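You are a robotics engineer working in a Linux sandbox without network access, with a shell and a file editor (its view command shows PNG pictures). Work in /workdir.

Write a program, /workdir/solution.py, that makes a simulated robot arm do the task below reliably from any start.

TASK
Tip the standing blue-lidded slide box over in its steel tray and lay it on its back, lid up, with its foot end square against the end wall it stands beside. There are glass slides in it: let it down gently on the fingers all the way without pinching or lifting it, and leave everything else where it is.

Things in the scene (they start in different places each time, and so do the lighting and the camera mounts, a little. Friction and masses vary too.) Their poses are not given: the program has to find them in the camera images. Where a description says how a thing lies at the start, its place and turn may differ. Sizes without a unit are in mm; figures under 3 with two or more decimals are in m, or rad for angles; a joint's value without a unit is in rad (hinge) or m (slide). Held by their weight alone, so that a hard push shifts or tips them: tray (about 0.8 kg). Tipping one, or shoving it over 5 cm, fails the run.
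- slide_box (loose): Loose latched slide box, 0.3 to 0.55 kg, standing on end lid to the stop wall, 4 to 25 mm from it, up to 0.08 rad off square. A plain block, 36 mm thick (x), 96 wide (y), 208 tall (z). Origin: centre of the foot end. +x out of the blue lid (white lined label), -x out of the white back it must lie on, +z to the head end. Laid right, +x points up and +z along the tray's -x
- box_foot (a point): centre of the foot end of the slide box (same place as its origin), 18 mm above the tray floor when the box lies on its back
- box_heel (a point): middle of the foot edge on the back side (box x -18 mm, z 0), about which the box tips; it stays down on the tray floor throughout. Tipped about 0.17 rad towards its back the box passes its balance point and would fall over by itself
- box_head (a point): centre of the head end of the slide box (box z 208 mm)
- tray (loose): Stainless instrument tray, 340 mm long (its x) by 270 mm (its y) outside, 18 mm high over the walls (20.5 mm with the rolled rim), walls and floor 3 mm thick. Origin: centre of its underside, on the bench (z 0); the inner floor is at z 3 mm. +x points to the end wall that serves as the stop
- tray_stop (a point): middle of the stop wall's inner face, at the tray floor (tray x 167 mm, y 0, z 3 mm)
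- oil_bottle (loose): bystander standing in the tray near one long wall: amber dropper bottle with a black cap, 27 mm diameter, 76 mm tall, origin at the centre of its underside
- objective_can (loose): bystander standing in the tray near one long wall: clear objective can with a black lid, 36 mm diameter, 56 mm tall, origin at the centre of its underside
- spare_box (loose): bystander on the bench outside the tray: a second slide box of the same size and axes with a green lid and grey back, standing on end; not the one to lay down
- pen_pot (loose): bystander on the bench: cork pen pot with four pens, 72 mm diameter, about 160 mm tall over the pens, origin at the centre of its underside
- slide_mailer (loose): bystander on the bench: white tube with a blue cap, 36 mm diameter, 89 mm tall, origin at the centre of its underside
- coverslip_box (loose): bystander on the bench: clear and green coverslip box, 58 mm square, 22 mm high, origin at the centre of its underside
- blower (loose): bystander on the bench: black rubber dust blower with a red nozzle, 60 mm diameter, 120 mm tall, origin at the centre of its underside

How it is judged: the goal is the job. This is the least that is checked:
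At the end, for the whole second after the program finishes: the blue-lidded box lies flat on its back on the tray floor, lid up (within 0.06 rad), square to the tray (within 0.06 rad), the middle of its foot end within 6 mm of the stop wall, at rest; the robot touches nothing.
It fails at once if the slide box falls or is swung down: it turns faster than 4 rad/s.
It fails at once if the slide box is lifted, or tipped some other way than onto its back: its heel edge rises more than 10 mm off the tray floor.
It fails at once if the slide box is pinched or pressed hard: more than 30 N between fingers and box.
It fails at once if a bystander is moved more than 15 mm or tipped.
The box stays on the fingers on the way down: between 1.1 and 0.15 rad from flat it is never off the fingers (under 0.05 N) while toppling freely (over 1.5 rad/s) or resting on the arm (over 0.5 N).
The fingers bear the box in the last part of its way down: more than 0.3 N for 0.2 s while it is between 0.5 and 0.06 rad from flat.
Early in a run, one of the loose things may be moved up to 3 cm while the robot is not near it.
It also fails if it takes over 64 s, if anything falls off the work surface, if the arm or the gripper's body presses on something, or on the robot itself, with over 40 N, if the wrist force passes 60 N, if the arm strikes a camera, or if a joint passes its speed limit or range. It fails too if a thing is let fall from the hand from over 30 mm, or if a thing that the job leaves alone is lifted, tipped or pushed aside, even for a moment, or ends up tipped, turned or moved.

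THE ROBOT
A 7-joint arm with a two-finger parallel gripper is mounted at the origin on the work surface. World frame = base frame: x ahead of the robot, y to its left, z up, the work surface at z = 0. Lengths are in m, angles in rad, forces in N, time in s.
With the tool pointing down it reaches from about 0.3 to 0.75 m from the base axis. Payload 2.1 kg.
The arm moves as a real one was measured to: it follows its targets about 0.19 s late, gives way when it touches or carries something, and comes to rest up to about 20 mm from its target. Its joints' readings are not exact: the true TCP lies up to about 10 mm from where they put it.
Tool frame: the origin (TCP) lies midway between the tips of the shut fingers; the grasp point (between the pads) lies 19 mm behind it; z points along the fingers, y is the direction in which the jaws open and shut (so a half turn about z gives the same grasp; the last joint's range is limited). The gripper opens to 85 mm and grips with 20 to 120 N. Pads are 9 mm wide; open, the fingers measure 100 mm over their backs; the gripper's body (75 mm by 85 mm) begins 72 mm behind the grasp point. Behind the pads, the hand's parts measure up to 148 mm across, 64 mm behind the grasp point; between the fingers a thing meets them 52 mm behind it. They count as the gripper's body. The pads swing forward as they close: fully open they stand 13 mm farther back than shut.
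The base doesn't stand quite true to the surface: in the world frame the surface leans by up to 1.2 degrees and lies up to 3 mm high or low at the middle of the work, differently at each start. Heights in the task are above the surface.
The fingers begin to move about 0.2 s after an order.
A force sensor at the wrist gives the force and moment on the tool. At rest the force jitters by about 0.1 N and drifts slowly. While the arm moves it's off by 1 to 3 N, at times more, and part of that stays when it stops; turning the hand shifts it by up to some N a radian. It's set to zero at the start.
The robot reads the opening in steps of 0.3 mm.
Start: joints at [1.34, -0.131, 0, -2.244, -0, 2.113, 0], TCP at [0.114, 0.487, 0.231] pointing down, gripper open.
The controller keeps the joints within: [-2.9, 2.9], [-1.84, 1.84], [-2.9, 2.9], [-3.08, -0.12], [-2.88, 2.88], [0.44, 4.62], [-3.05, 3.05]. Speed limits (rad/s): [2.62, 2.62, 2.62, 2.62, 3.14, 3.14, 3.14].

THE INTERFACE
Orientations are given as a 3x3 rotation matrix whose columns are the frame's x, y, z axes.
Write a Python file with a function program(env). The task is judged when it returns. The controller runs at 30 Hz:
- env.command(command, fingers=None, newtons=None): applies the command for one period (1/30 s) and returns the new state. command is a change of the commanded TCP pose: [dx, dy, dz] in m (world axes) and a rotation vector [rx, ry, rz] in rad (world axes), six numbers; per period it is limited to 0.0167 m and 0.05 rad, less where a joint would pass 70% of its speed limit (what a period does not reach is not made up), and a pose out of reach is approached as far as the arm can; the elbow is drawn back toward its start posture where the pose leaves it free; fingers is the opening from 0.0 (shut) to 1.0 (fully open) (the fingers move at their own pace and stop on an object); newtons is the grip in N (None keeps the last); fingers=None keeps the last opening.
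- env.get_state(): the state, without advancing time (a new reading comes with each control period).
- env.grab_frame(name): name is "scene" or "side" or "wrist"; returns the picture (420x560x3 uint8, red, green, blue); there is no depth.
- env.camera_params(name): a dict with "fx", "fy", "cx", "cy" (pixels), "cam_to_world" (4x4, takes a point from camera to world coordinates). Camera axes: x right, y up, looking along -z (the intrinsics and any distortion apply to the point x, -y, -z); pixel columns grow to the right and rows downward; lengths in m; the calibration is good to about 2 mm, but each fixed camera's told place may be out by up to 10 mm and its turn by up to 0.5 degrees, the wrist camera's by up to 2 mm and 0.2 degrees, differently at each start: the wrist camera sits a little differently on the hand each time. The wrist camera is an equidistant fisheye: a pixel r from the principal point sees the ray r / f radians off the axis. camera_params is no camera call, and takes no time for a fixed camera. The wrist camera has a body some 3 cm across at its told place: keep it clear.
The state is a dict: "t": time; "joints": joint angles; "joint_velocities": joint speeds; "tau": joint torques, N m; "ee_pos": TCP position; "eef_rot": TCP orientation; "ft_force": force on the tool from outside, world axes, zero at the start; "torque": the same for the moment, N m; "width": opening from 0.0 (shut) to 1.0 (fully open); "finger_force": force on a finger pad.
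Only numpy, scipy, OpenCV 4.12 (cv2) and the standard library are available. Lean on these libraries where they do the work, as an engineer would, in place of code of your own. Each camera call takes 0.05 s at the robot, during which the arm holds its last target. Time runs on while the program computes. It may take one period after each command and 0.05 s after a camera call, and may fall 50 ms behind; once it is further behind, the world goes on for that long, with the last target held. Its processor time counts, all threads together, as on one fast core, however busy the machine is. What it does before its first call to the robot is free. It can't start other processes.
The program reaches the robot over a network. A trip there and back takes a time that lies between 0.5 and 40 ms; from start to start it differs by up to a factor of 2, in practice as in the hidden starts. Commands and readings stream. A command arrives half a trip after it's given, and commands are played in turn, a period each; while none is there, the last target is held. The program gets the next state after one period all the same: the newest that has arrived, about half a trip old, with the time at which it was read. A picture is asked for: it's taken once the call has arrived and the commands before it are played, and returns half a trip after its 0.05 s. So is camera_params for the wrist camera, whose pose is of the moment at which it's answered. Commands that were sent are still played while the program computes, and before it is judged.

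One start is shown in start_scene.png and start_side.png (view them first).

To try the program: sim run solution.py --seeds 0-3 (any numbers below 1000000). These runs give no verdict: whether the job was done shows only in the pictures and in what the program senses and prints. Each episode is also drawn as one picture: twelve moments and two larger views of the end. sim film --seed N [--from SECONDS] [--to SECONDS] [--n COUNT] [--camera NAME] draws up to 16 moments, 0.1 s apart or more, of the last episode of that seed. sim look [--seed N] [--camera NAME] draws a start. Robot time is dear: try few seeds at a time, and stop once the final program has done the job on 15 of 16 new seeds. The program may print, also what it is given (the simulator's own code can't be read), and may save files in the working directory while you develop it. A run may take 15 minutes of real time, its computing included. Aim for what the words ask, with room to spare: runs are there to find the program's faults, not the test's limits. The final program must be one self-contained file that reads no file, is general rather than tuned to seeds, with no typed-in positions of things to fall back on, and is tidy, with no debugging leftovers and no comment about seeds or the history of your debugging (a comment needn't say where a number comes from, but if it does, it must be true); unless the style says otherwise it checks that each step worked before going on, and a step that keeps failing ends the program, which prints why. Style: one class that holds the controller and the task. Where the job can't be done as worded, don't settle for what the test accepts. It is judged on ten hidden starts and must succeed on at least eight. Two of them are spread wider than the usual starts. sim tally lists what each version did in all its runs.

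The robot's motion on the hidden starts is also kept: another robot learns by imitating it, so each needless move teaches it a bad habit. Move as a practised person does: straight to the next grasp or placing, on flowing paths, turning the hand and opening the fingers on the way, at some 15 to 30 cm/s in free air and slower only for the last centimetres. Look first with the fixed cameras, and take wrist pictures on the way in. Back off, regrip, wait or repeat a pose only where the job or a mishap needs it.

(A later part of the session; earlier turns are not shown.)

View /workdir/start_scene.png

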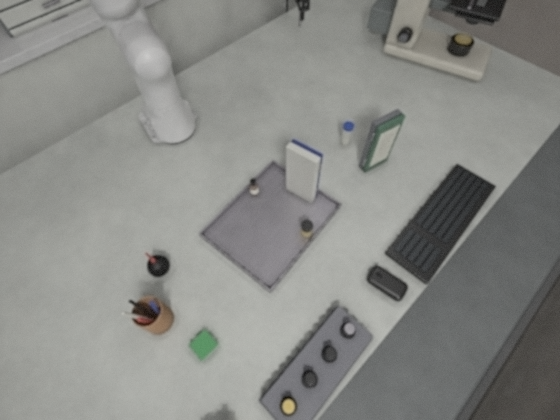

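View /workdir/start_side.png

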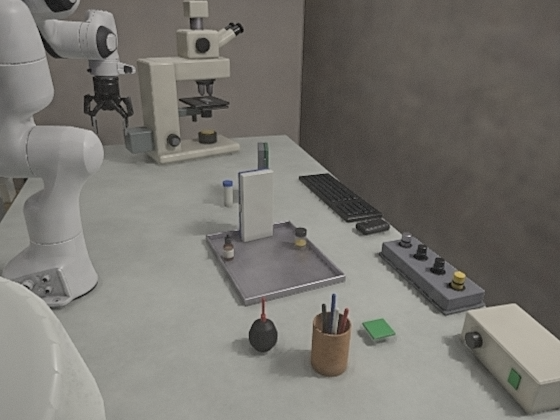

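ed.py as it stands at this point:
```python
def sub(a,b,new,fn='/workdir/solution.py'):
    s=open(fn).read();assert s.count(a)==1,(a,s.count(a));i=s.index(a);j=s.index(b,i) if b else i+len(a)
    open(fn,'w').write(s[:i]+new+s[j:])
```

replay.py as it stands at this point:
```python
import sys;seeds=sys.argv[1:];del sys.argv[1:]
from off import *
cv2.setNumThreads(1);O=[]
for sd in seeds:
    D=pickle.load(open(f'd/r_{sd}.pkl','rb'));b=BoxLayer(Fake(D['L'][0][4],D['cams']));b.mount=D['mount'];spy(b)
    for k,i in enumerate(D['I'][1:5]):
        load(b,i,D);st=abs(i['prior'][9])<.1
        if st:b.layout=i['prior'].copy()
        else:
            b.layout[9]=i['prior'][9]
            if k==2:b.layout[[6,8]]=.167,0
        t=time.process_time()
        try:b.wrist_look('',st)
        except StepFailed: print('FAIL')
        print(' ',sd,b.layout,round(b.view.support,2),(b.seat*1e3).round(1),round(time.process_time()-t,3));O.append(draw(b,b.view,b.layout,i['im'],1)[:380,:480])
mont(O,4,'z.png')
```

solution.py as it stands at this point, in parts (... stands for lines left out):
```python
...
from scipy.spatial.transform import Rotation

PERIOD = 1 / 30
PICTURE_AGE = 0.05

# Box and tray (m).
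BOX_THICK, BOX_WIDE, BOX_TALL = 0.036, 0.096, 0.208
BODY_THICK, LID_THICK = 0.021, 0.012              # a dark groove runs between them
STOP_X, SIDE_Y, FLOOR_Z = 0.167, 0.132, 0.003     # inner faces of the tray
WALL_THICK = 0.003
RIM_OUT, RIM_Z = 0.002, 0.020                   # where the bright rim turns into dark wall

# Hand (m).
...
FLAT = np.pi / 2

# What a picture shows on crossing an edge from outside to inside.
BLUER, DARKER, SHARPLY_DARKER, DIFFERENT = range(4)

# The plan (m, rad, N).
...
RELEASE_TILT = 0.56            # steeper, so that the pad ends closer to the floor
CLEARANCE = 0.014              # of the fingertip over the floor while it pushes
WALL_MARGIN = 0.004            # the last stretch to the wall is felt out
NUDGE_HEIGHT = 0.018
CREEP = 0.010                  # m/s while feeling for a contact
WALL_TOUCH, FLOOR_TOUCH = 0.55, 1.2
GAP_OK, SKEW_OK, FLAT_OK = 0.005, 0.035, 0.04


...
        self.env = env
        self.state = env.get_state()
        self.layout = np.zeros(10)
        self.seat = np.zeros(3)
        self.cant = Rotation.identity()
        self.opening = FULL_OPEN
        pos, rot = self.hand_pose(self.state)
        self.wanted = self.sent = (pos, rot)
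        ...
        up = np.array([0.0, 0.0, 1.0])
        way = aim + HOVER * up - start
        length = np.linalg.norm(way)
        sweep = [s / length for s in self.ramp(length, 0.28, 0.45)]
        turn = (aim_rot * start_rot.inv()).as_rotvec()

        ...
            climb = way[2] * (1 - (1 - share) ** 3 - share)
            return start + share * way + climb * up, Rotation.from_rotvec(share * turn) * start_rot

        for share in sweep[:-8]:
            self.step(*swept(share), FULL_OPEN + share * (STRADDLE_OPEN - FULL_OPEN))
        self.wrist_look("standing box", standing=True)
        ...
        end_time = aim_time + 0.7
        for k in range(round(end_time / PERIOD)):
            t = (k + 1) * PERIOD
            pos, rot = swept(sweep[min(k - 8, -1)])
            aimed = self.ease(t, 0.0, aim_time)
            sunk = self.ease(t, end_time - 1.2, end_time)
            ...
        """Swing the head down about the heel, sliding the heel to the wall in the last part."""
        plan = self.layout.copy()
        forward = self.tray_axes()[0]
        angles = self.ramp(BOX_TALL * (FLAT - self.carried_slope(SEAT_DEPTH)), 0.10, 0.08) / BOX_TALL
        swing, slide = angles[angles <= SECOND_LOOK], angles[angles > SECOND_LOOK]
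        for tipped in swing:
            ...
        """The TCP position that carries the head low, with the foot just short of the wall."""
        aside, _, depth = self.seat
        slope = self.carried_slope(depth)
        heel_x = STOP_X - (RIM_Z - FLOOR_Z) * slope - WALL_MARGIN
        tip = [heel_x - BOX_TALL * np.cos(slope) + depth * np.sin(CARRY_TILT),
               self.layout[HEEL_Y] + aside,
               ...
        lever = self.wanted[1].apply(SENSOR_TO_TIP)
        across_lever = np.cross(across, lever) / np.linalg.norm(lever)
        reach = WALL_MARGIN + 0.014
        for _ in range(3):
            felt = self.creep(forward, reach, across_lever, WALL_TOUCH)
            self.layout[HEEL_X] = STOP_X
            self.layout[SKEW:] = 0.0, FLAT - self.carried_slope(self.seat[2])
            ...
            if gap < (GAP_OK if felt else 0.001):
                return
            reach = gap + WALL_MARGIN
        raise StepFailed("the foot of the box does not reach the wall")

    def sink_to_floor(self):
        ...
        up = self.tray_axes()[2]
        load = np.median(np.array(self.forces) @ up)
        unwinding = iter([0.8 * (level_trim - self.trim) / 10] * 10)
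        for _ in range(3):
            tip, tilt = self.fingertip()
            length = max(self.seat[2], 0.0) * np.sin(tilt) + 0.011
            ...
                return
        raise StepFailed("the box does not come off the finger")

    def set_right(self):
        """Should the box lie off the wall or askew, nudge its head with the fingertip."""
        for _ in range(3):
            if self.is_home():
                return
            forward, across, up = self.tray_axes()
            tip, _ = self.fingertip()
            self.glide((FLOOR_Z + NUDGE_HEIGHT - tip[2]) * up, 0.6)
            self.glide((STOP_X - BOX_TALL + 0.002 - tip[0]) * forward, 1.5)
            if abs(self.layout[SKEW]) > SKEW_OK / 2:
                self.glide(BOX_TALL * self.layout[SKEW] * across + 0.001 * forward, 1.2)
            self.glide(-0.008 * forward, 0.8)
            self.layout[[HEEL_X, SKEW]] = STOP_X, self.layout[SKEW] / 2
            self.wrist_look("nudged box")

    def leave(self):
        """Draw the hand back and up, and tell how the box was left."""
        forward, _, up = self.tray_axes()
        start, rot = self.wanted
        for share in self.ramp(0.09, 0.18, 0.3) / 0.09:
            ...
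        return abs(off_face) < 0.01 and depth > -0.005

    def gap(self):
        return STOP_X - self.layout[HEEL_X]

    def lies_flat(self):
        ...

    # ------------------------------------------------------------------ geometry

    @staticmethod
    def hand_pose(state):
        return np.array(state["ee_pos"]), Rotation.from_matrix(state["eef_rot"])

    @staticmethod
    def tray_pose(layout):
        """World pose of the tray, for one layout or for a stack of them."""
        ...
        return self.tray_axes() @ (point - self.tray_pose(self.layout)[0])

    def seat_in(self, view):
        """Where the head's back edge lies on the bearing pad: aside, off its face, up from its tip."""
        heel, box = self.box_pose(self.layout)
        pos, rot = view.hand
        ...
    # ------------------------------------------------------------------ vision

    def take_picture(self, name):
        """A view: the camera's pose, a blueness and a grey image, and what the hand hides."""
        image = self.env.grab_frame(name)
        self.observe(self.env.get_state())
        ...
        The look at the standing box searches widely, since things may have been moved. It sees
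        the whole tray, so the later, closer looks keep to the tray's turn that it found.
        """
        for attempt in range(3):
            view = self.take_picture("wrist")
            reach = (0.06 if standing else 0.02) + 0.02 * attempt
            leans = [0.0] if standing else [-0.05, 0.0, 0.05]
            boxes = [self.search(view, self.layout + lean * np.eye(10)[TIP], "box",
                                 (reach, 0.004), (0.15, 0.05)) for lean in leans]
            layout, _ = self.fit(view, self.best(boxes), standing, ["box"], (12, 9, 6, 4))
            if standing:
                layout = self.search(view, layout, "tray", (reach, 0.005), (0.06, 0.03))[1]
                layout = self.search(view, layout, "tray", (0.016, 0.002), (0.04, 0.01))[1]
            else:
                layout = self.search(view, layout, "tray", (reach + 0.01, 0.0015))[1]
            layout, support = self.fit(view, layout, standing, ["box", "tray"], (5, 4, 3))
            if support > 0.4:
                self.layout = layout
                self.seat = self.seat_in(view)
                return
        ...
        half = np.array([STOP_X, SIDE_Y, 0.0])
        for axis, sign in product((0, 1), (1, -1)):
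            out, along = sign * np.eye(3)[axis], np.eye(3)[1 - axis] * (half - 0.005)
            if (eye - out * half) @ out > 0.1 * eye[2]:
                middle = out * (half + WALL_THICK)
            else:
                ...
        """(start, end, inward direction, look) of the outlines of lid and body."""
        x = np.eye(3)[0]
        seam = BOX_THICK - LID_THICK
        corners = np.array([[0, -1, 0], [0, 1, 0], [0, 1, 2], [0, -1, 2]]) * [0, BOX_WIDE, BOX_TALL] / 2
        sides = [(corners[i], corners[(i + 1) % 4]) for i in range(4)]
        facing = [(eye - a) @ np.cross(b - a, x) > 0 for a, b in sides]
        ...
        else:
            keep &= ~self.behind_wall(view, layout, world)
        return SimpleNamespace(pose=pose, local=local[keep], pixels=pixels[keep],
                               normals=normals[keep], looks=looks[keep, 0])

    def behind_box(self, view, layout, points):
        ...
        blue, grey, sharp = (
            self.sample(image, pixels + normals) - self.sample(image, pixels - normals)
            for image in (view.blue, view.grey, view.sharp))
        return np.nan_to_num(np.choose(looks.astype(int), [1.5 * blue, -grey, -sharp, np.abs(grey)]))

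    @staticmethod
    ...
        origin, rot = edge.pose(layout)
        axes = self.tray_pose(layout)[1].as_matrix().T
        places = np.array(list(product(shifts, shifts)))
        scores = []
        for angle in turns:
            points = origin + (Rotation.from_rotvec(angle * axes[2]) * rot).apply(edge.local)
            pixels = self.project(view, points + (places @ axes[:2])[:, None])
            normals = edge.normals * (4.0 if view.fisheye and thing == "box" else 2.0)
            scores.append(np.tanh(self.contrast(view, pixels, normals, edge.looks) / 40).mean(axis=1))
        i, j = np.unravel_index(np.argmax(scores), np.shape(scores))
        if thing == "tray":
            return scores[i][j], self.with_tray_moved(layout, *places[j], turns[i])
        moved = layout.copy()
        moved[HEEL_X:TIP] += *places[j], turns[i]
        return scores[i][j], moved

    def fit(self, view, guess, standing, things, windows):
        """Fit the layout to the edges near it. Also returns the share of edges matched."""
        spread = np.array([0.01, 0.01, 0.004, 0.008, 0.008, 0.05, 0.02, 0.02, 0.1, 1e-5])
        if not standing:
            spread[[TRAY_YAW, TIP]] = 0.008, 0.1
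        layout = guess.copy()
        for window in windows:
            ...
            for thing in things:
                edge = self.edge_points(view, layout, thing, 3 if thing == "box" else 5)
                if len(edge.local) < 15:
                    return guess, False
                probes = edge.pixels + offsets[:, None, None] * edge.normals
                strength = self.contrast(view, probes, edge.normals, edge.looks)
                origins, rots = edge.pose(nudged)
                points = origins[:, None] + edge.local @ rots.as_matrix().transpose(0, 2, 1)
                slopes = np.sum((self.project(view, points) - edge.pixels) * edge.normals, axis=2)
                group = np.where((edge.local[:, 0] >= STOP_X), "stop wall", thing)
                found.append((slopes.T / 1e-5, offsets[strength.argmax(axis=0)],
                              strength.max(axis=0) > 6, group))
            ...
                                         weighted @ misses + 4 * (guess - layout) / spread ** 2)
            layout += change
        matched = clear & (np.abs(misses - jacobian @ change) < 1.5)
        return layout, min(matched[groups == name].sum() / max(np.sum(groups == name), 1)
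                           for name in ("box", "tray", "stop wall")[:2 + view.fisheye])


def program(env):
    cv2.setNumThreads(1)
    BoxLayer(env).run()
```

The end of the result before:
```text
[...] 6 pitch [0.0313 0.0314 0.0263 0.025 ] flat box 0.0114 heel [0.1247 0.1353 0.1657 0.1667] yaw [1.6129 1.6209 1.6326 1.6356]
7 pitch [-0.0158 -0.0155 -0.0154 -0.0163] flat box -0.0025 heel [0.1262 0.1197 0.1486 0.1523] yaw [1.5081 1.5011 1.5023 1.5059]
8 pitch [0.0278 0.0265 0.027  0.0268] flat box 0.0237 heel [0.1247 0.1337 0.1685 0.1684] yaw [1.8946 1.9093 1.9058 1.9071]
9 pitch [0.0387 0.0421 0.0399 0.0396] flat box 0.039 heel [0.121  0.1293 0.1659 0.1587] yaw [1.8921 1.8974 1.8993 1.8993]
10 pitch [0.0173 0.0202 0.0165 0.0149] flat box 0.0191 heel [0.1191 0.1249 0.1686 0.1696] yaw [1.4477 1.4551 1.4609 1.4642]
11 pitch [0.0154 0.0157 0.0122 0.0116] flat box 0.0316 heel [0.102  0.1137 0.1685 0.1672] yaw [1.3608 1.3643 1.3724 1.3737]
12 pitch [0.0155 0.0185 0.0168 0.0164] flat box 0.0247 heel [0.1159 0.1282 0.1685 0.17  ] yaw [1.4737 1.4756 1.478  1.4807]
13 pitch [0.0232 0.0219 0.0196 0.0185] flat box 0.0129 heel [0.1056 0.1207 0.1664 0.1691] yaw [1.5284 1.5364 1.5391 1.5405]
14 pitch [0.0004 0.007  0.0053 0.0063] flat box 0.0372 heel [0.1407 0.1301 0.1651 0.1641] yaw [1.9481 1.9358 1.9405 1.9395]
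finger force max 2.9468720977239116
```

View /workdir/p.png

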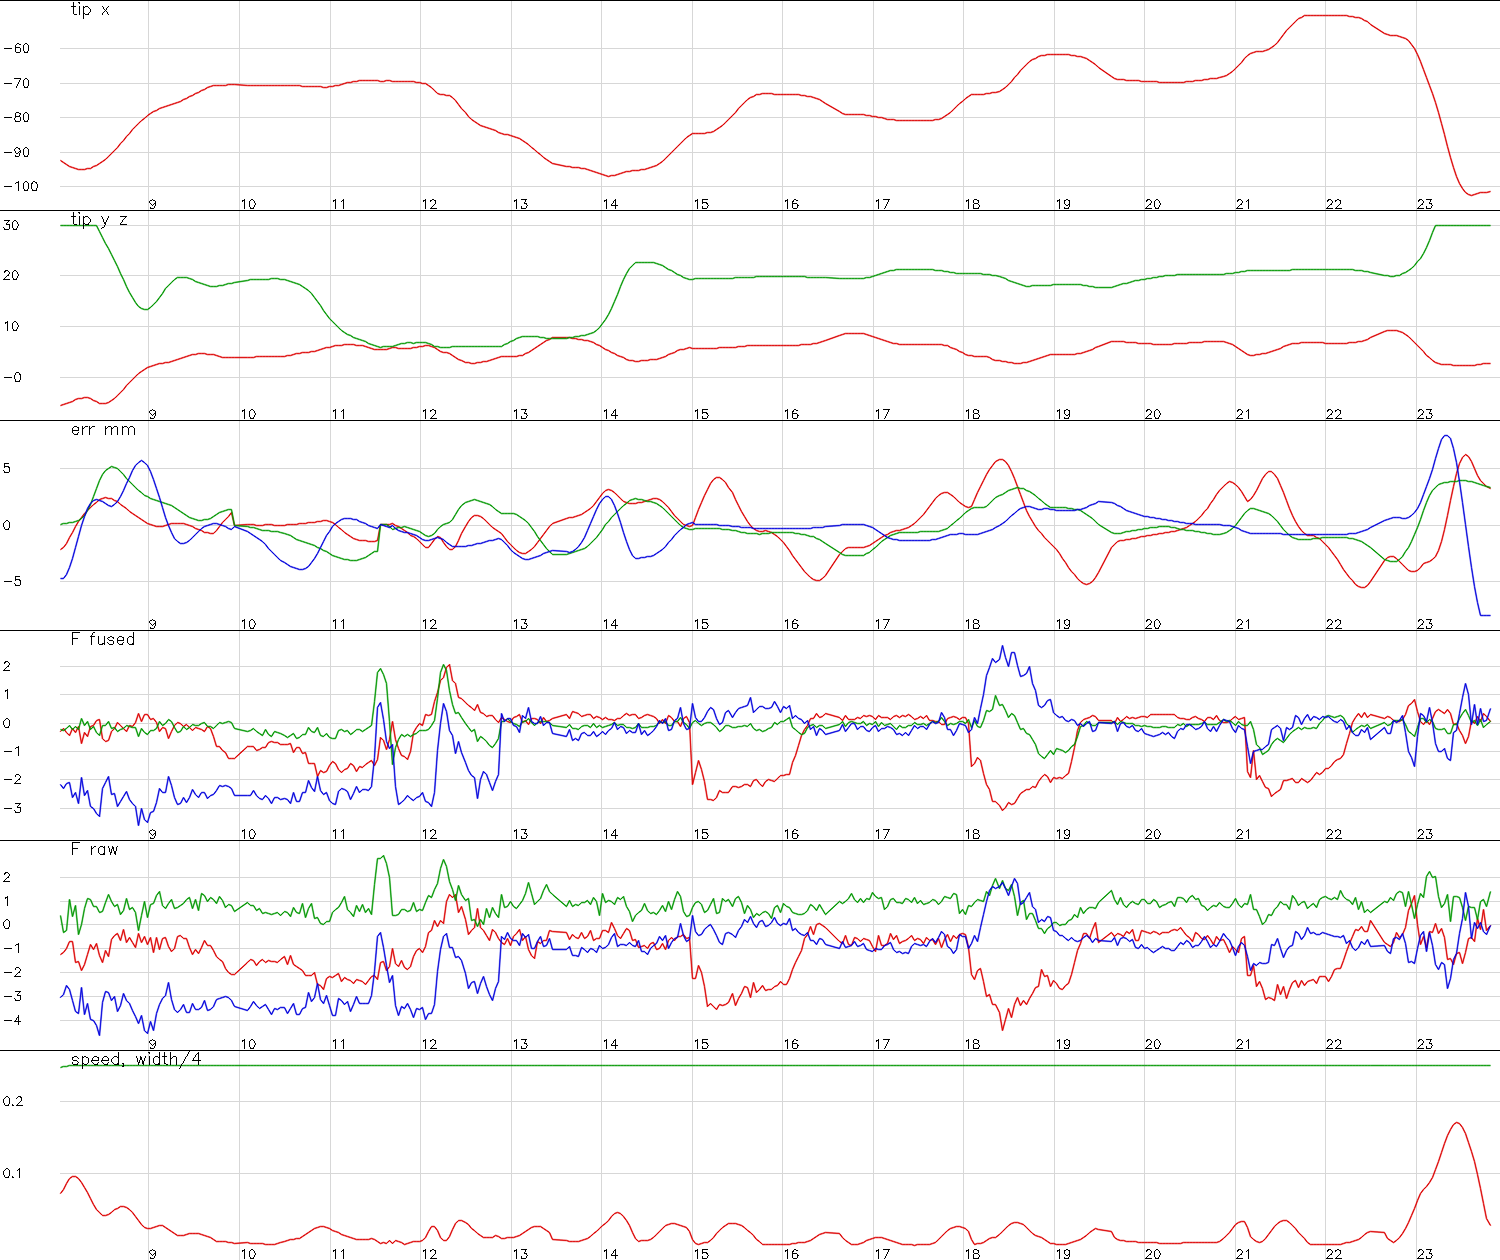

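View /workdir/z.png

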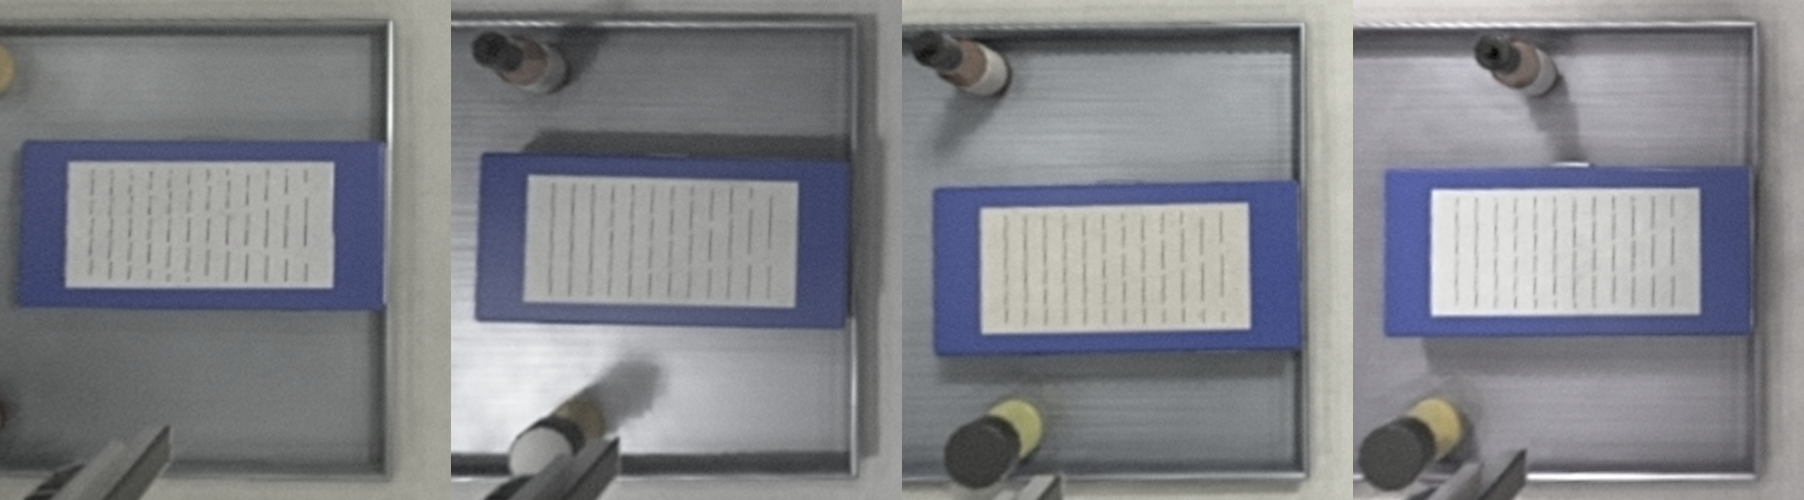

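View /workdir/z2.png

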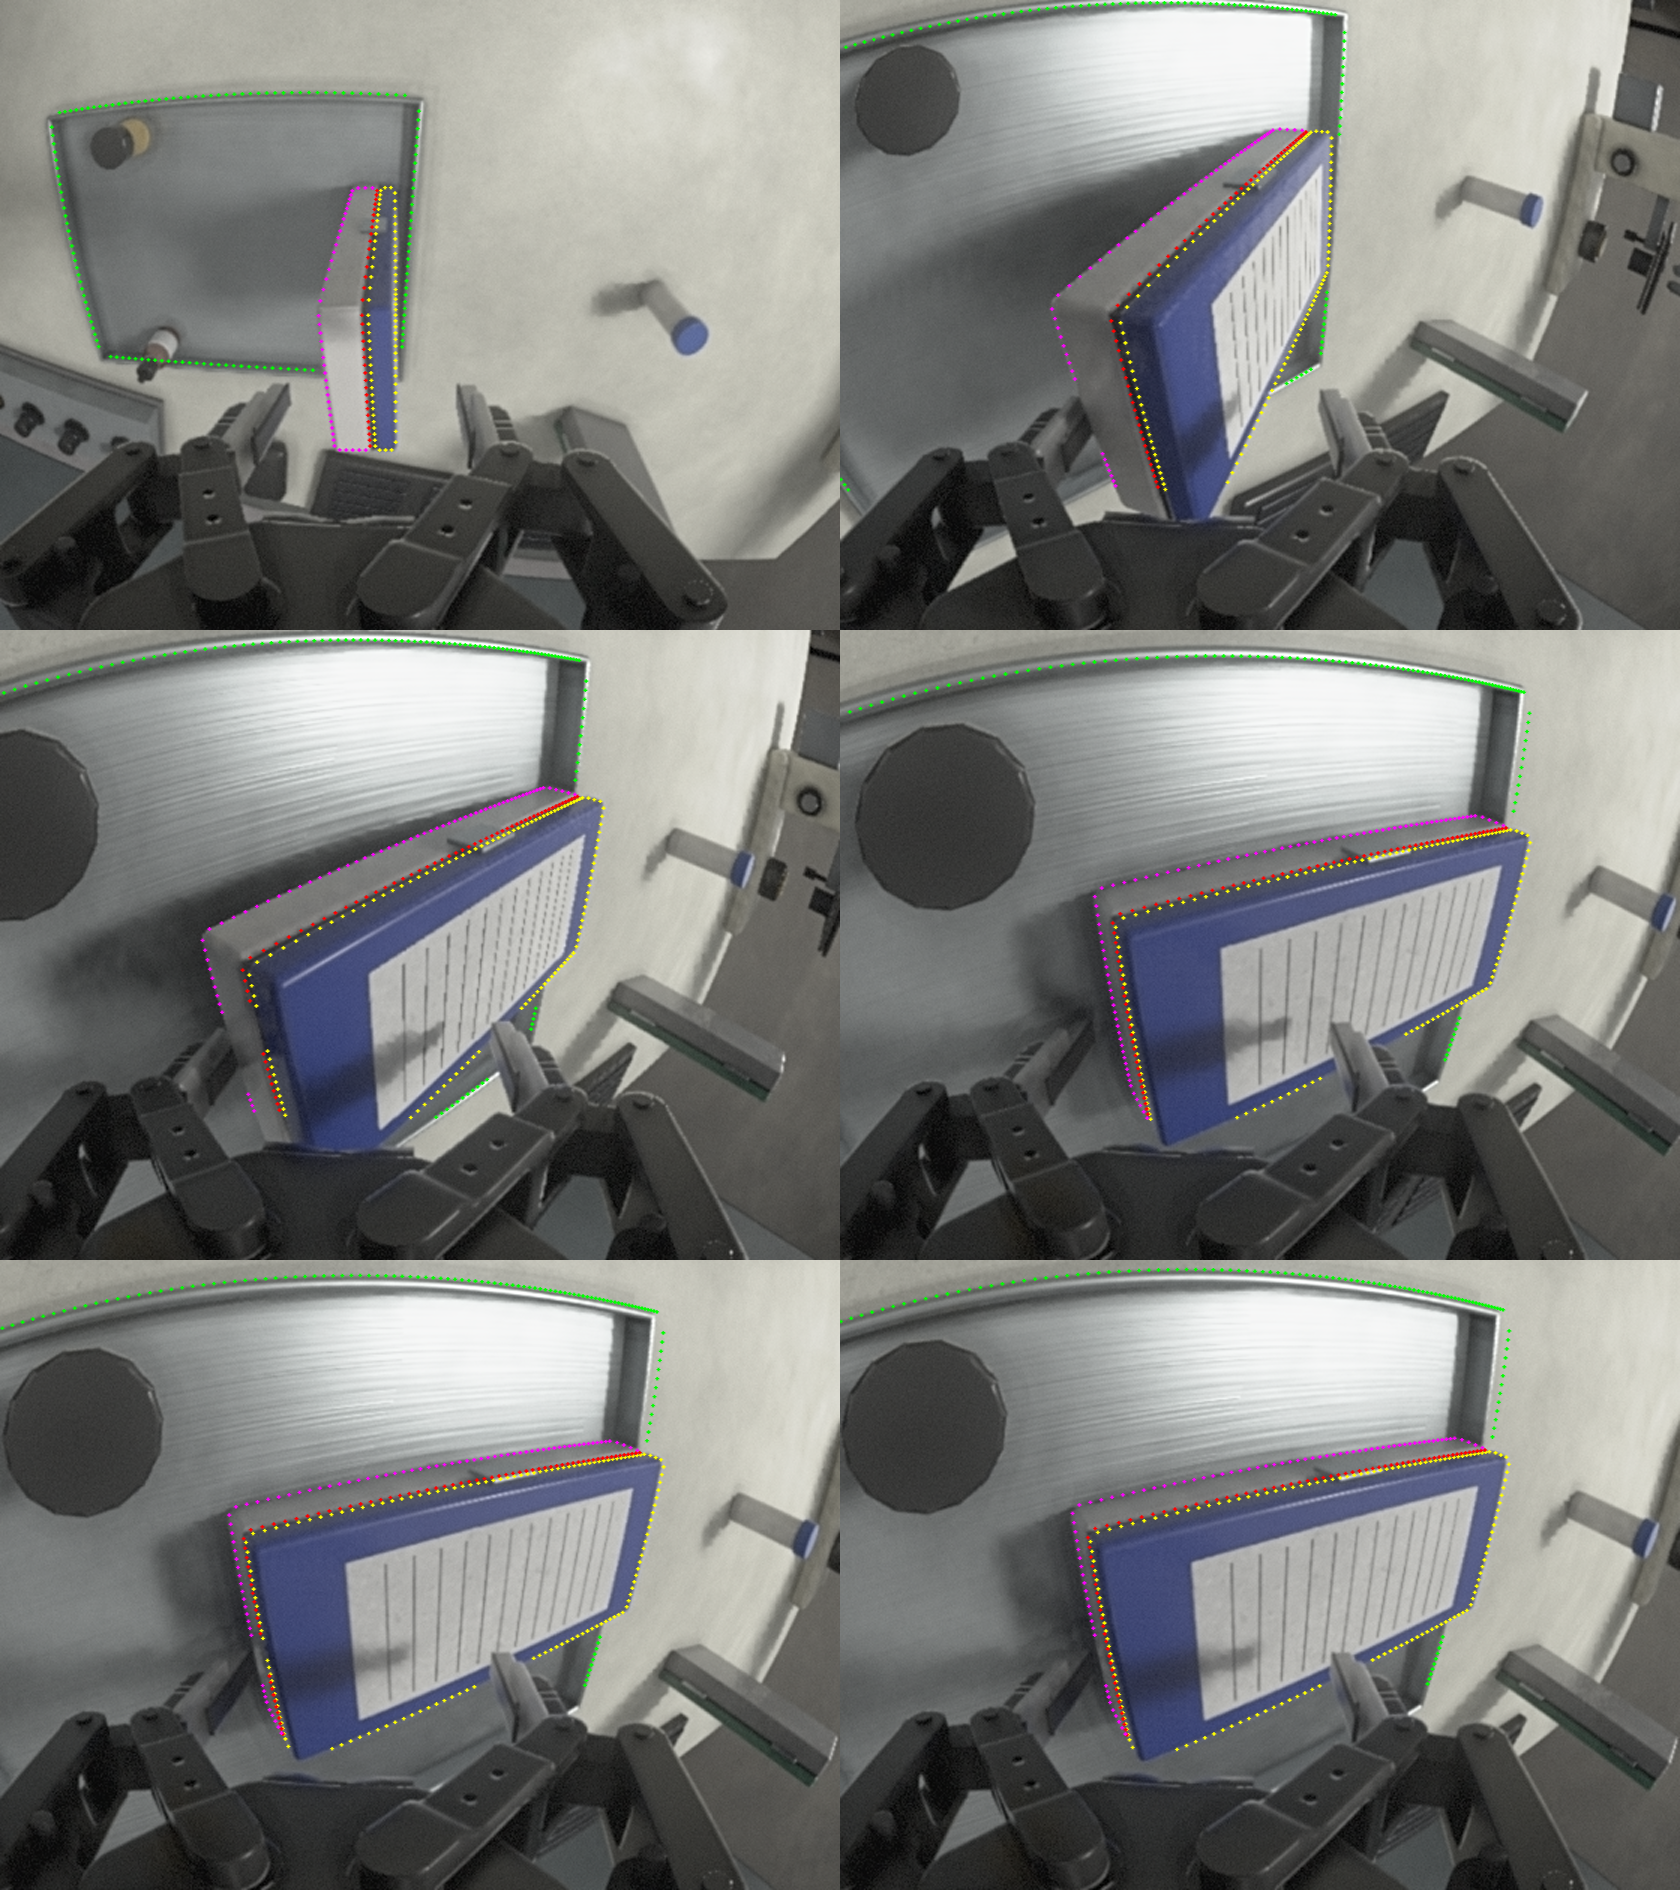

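```bash
cd /workdir; python3 - <<'E'
from ed import sub
sub('''            if (eye - out * half) @ out > 0.1''','    @staticmethod\n    def box_edges','''            outside = (eye - out * half) @ out / eye[2]
            if outside > 0.1:
                middle = out * (half + WALL_THICK)
            else:
                middle = out * (half + RIM_OUT) + [0.0, 0.0, RIM_Z]
            hides_own_shadow = outside < -1.0
            yield middle - along, middle + along, -out, DARKER if hides_own_shadow else CRISP

''')
sub('BLUER, DARKER, SHARPLY_DARKER, DIFFERENT = range(4)',None,'BLUER, DARKER, CRISP, DIFFERENT = range(4)        # CRISP: darker, and sharper than a shadow')
sub('''        scores = []
        for angle in turns:''','        i, j = np.unravel','''        normals = edge.normals * (4.0 if view.fisheye and thing == "box" else 2.0)
        full_contrast = 150 if view.fisheye and thing == "tray" else 40
        scores = []
        for angle in turns:
            points = origin + (Rotation.from_rotvec(angle * axes[2]) * rot).apply(edge.local)
            pixels = self.project(view, points + (places @ axes[:2])[:, None])
            contrast = self.contrast(view, pixels, normals, edge.looks)
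            scores.append(np.tanh(contrast / full_contrast).mean(axis=1))
''')
sub('= 0.008, 0.1',None,'= 0.004, 0.1')
sub('(0.016, 0.002), (0.04',None,'(0.02, 0.002), (0.04')
sub('return guess, False',None,'return guess, 0.0')
sub('np.where((edge.local[:, 0] >= STOP_X), "stop wall", thing)',None,'np.where(view.fisheye & (edge.local[:, 0] >= STOP_X), "stop wall", thing)')
sub('        return layout, min(matched','\n\n\ndef program','        return layout, min(matched[groups == name].mean() for name in set(groups))')
sub('''        """Fit the layout to the edges near it. Also returns the share of edges matched."""''',None,'''        """Fit the layout to the edges found within ever narrower windows (pixels) around it.

        Also returns the share of edge points matched, for the part that matched worst.
        """''')
sub('0.005, 0.035, 0.04',None,'0.005, 0.04, 0.05')
sub('        self.seat = np.zeros(3)\n',None,'        self.seat = np.zeros(3)\n        self.wall_x = STOP_X\n')
sub('return STOP_X - self.layout[HEEL_X]',None,'return self.wall_x - self.layout[HEEL_X]')
sub('''        for _ in range(3):
            felt = self.creep(forward''','        raise StepFailed("the foot','''        for attempt in range(3):
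            start = self.wanted[0]
            felt = self.creep(forward, reach, across_lever, WALL_TOUCH)
            held_again = attempt > 0 and (self.wanted[0] - start) @ forward < 0.002
            self.layout[HEEL_X] = STOP_X
            self.layout[SKEW:] = 0.0, FLAT - self.carried_slope(self.seat[2])
            self.wrist_look("lowered box")
            gap = self.gap() - WALL_HEIGHT * (FLAT - self.layout[TIP])
            if felt and (gap < GAP_OK or held_again):
                self.wall_x -= gap     # touch places the wall better than its glinting rim does
                return
            if gap < 0.001:
                return
            reach = gap + WALL_MARGIN
''')
sub('(RIM_Z - FLOOR_Z) * slope',None,'WALL_HEIGHT * slope')
sub('WALL_THICK = 0.003\n',None,'WALL_THICK, WALL_HEIGHT = 0.003, 0.015\n')
sub('0.002, 0.020                   #',None,'0.002, 0.020                     #')
sub('    def set_right','    def leave','''    def set_right(self):
        """Should the box lie off the wall or askew, nudge its head, unless the tray gives way."""
        tray_start = self.tray_pose(self.layout)[0].copy()
        for _ in range(4):
            if self.is_home() or abs(self.in_tray(tray_start)[0]) > 0.0035:
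                return
            forward, across, up = self.tray_axes()
            tip, _ = self.fingertip()
            heel_x = self.layout[HEEL_X] + np.clip(self.gap() + 0.001, 0.002, NUDGE_LENGTH)
            self.glide((FLOOR_Z + NUDGE_HEIGHT - tip[2]) * up, 0.6)
            self.glide((heel_x - BOX_TALL - tip[0]) * forward, 1.5)
            if abs(self.layout[SKEW]) > SKEW_OK / 2:
                self.glide(BOX_TALL * self.layout[SKEW] * across + 0.001 * forward, 1.2)
            self.glide(-0.008 * forward, 0.8)
            self.layout[[HEEL_X, SKEW]] = heel_x, self.layout[SKEW] / 2
            self.wrist_look("nudged box")

''')
sub('NUDGE_HEIGHT = 0.018',None,'NUDGE_HEIGHT, NUDGE_LENGTH = 0.018, 0.006')
sub('PICTURE_AGE = 0.05',None,'PICTURE_AGE = 0.05                                # s, when the camera call returns')
sub('        angles = self.ramp(BOX_TALL','\n','''        arc = BOX_TALL * (FLAT - self.carried_slope(SEAT_DEPTH))
        angles = self.ramp(arc, 0.10, 0.08) / BOX_TALL''')
sub('''"""Where the head's back edge lies''','\n','''"""The head's back edge on the bearing pad: aside, off its face, up from its tip."""''')
sub('        corners = np.array([[0, -1, 0]','\n','''        half = BOX_WIDE / 2
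        corners = np.array([[0, -half, 0], [0, half, 0], [0, half, BOX_TALL], [0, -half, BOX_TALL]])''')
sub('np.choose(looks.astype(int),',None,'np.choose(looks,');sub('looks=looks[keep, 0])',None,'looks=looks[keep, 0].astype(int))')
sub('sweep = [s / length for s in self.ramp(length, 0.28, 0.45)]',None,'sweep, run_out = np.split(self.ramp(length, 0.28, 0.45) / length, [-8])')
sub('in sweep[:-8]',None,'in sweep');sub('sweep[min(k - 8, -1)]',None,'run_out[min(k, len(run_out) - 1)]')
sub('''        """A view: the camera's pose, a blueness and a grey image, and what the hand hides."""''',None,'''        """A view: the camera's pose, images of blueness and brightness, what the hand hides."""''')
E
python3 replay.py 3 4 5 6 7 8 9 10 11 12 13 14; awk 'length>100{print FNR": "length}' solution.py; python3 -c "
import cv2,numpy as np
a=cv2.imread('z.png');t=[a[380*i+40:380*i+360,20:330] for i in range(12)]
cv2.imwrite('z2.png',cv2.resize(np.vstack([np.hstack(t[i:i+4]) for i in (0,4,8)]),None,fx=1.4,fy=1.4))"
```

View /workdir/z2.png

```text
  3 [ 0.5691  0.023  -0.0028 -0.0122  0.0361  1.7536  0.1059 -0.0008 -0.0578 -0.    ] 0.72 [ 25.   -7.2 -64.8] 0.065
  3 [ 0.5532  0.0273 -0.0042 -0.0254  0.0323  1.7553  0.1134 -0.0006  0.0377  1.0701] 0.78 [-10.6  -2.6  19.3] 0.046
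  3 [ 0.5541  0.0303 -0.0027 -0.0186  0.0293  1.7565  0.1641  0.0053  0.0233  1.4332] 0.74 [-11.   -2.2  20.2] 0.046
  3 [ 0.5543  0.0325 -0.0026 -0.0242  0.0252  1.7588  0.1645  0.0052 -0.005   1.5768] 0.81 [ -9.7   0.9 -10.8] 0.055
  4 [ 0.5547 -0.1013 -0.0033 -0.0016  0.0319  1.4061  0.1279 -0.0054 -0.0639 -0.    ] 0.73 [ 42.6  -4.7 -66.6] 0.07
  4 [ 0.5416 -0.0812 -0.0018  0.0033  0.0246  1.4106  0.126  -0.004   0.0378  1.0836] 0.5 [-9.9 -2.  22.9] 0.048
  4 [ 0.5408 -0.0795 -0.0005  0.0095  0.0256  1.4098  0.1638 -0.0018  0.0175  1.4086] 0.7 [-10.2  -1.7  23.3] 0.054
  4 [ 0.5409 -0.0777 -0.0006  0.0062  0.0262  1.41    0.1643 -0.002   0.0069  1.565 ] 0.63 [ -9.1   3.4 -13.9] 0.058
  5 [ 0.6484 -0.0275 -0.0006 -0.0044  0.017   1.5385  0.1059 -0.0019 -0.0726 -0.    ] 0.64 [ 30.2  -0.4 -60.6] 0.071
  5 [ 0.6362 -0.0186 -0.0052 -0.0084  0.0122  1.5444  0.1192 -0.0032  0.0221  1.0787] 0.82 [-7.7 -1.8 11.3] 0.048
  5 [ 0.6364 -0.0184 -0.0034 -0.0067  0.0092  1.5456  0.1663  0.      0.0146  1.4612] 0.84 [-8.2 -1.2 12.5] 0.054
  5 [ 0.6375 -0.0181 -0.0036 -0.0101  0.0035  1.5496  0.167  -0.0001 -0.0031  1.5683] 0.76 [ -6.5   0.1 -11.2] 0.058
  6 [ 0.4588  0.0538  0.0072 -0.0048  0.0313  1.6129  0.1247  0.0027 -0.0347 -0.    ] 0.75 [ 32.9  -7.6 -56.1] 0.073
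  6 [0.4407 0.0579 0.004  0.0065 0.0289 1.6167 0.1323 0.0049 0.0418 1.0526] 0.47 [-10.9  -1.2  22.1] 0.046
  6 [0.4378 0.056  0.0044 0.0145 0.028  1.6172 0.167  0.0054 0.0194 1.4092] 0.69 [-11.   -1.   21.7] 0.05
  6 [0.4387 0.0571 0.0045 0.0108 0.0232 1.6199 0.1687 0.006  0.0146 1.5818] 0.54 [ -9.1   5.2 -12. ] 0.051
  7 [ 0.553   0.1247 -0.0043 -0.0211 -0.0157  1.5091  0.1262 -0.0095  0.0485  0.    ] 0.55 [ 44.2 -43.7 -57.7] 0.066
  7 [ 0.5555  0.142  -0.0009 -0.0243 -0.0122  1.5043  0.1194  0.0127  0.0426  1.0727] 0.81 [-12.5  -2.6  26.9] 0.048
  7 [ 0.5551  0.1439 -0.0001 -0.0157 -0.0113  1.5041  0.1491  0.016   0.0393  1.3927] 0.85 [-12.9  -2.6  27.5] 0.053
  7 [ 0.5552  0.1458  0.0003 -0.0151 -0.0135  1.5061  0.1528  0.0165  0.005   1.5601] 0.77 [-11.2   4.9 -12.7] 0.053
  8 [ 0.5984  0.1864  0.0011 -0.0054  0.0278  1.8946  0.1247 -0.0034 -0.0235 -0.    ] 0.88 [ 24.6   4.6 -60.4] 0.079
  8 [ 0.5813  0.1852 -0.004  -0.0024  0.0273  1.8973  0.1349 -0.0065  0.0346  1.0544] 0.67 [-6.7 -3.2 17. ] 0.044
  8 [ 0.5816  0.1866 -0.0026  0.0053  0.024   1.8987  0.1692 -0.0033  0.0162  1.4458] 0.9 [-7.2 -2.5 18.9] 0.046
  8 [ 0.5813  0.1883 -0.0027  0.0001  0.0206  1.901   0.1688 -0.0039  0.0102  1.5678] 0.86 [ -3.8  -0.8 -11.1] 0.057
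  9 [ 0.6054 -0.0203  0.0026 -0.0047  0.0387  1.8921  0.121   0.0022  0.0598 -0.    ] 0.72 [ 27.1   0.1 -70.7] 0.082
  9 [ 0.5935 -0.0172 -0.0017  0.0158  0.041   1.8959  0.1297  0.0114  0.0671  1.0564] 0.88 [ 0.6 -0.9 20.5] 0.048
  9 [ 0.5942 -0.0157 -0.0003  0.0201  0.0387  1.8982  0.1662  0.0122  0.0009  1.4149] 0.71 [ 0.4 -0.7 21.3] 0.052
  9 [ 0.5947 -0.0149 -0.0002  0.0334  0.0383  1.8993  0.1691  0.0128 -0.0088  1.5703] 0.6 [-6.6  5.  -8.9] 0.056
  10 [ 0.5821 -0.0796  0.0019 -0.0011  0.0173  1.4477  0.1191 -0.0119  0.0564 -0.    ] 0.65 [ 26.6 -15.7 -58.4] 0.076
  10 [ 0.5672 -0.0681 -0.0058  0.0071  0.0163  1.4523  0.1254 -0.012   0.0475  1.0523] 0.73 [-4.7 -3.8 16.5] 0.048
  10 [ 0.5674 -0.071  -0.004   0.0197  0.0124  1.454   0.169  -0.0085  0.0096  1.4265] 0.76 [-5.8 -3.  19.4] 0.047
  10 [ 0.5678 -0.0707 -0.0041  0.0193  0.0093  1.4558  0.1701 -0.0084  0.0166  1.5607] 0.78 [ -2.3   1.7 -12.1] 0.055
  11 [ 0.4923 -0.0203 -0.0041 -0.0077  0.0171  1.3604  0.1104  0.0162 -0.0591 -0.    ] 0.76 [ 36.2   9.8 -63.9] 0.069
  11 [ 0.4765 -0.009  -0.0084 -0.0229  0.0174  1.362   0.1138  0.0156  0.0378  1.0513] 0.66 [-12.5  -1.4  20.5] 0.047
  11 [ 0.4712 -0.0121 -0.008  -0.013   0.0073  1.3685  0.1687  0.0169  0.0336  1.4423] 0.9 [-12.8  -1.6  20.9] 0.051
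  11 [ 0.4757 -0.0113 -0.008  -0.024   0.0059  1.3695  0.1674  0.0195  0.0236  1.5445] 0.76 [-12.   -0.8  -5.9] 0.054
  12 [ 0.4512  0.1308  0.0003 -0.007   0.0153  1.473   0.1158 -0.0145 -0.0626 -0.    ] 0.88 [ 55.3  -8.4 -55. ] 0.067
  12 [ 0.4371  0.1315 -0.0067 -0.0303  0.0171  1.4743  0.1283 -0.0115  0.0328  1.0506] 0.82 [-13.7  -3.1  18.8] 0.044
FAIL
  12 [ 0.4371  0.1315 -0.0067 -0.0303  0.0171  1.4743  0.167  -0.0115  0.      1.4087] 0.26 [-13.7  -3.1  18.8] 0.323
  12 [ 0.4378  0.1345 -0.0044 -0.0313  0.0138  1.4757  0.1698 -0.0058  0.0049  1.5606] 0.68 [-13.1   5.5 -13.5] 0.05
  13 [ 0.5843  0.1039 -0.0008  0.0015  0.0246  1.5267  0.1053  0.0224 -0.0782 -0.    ] 0.85 [ 37.3   2.6 -60.6] 0.065
  13 [ 0.5607  0.1082 -0.002  -0.0012  0.0183  1.5332  0.1212  0.0157  0.0338  1.0817] 0.78 [-10.1  -1.   18.3] 0.043
  13 [0.5612 0.1087 0.     0.0102 0.0137 1.5358 0.1667 0.0198 0.0235 1.4354] 0.83 [-10.4  -0.8  18.8] 0.047
  13 [0.5619 0.109  0.0004 0.0139 0.011  1.5375 0.1691 0.0202 0.0111 1.5691] 0.81 [ -8.    5.9 -11.2] 0.052
  14 [ 0.514  -0.1235 -0.0012  0.0041  0.0004  1.9481  0.1407  0.0057  0.0268 -0.    ] 0.67 [ 17.1 -25.2 -57.2] 0.064
  14 [ 0.4849 -0.1158 -0.0065  0.0015  0.0034  1.9481  0.1298 -0.0058  0.0518  1.0249] 0.5 [-4.3 -1.7 26.5] 0.041
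  14 [ 0.4878 -0.1094 -0.0059  0.0098  0.0079  1.9452  0.1646  0.0003 -0.0019  1.3775] 0.67 [-5.  -0.8 29.2] 0.041
  14 [ 0.49   -0.1064 -0.0073  0.012   0.0035  1.9491  0.164   0.0027 -0.0157  1.5375] 0.56 [ -1.3   4.7 -12.8] 0.051
```

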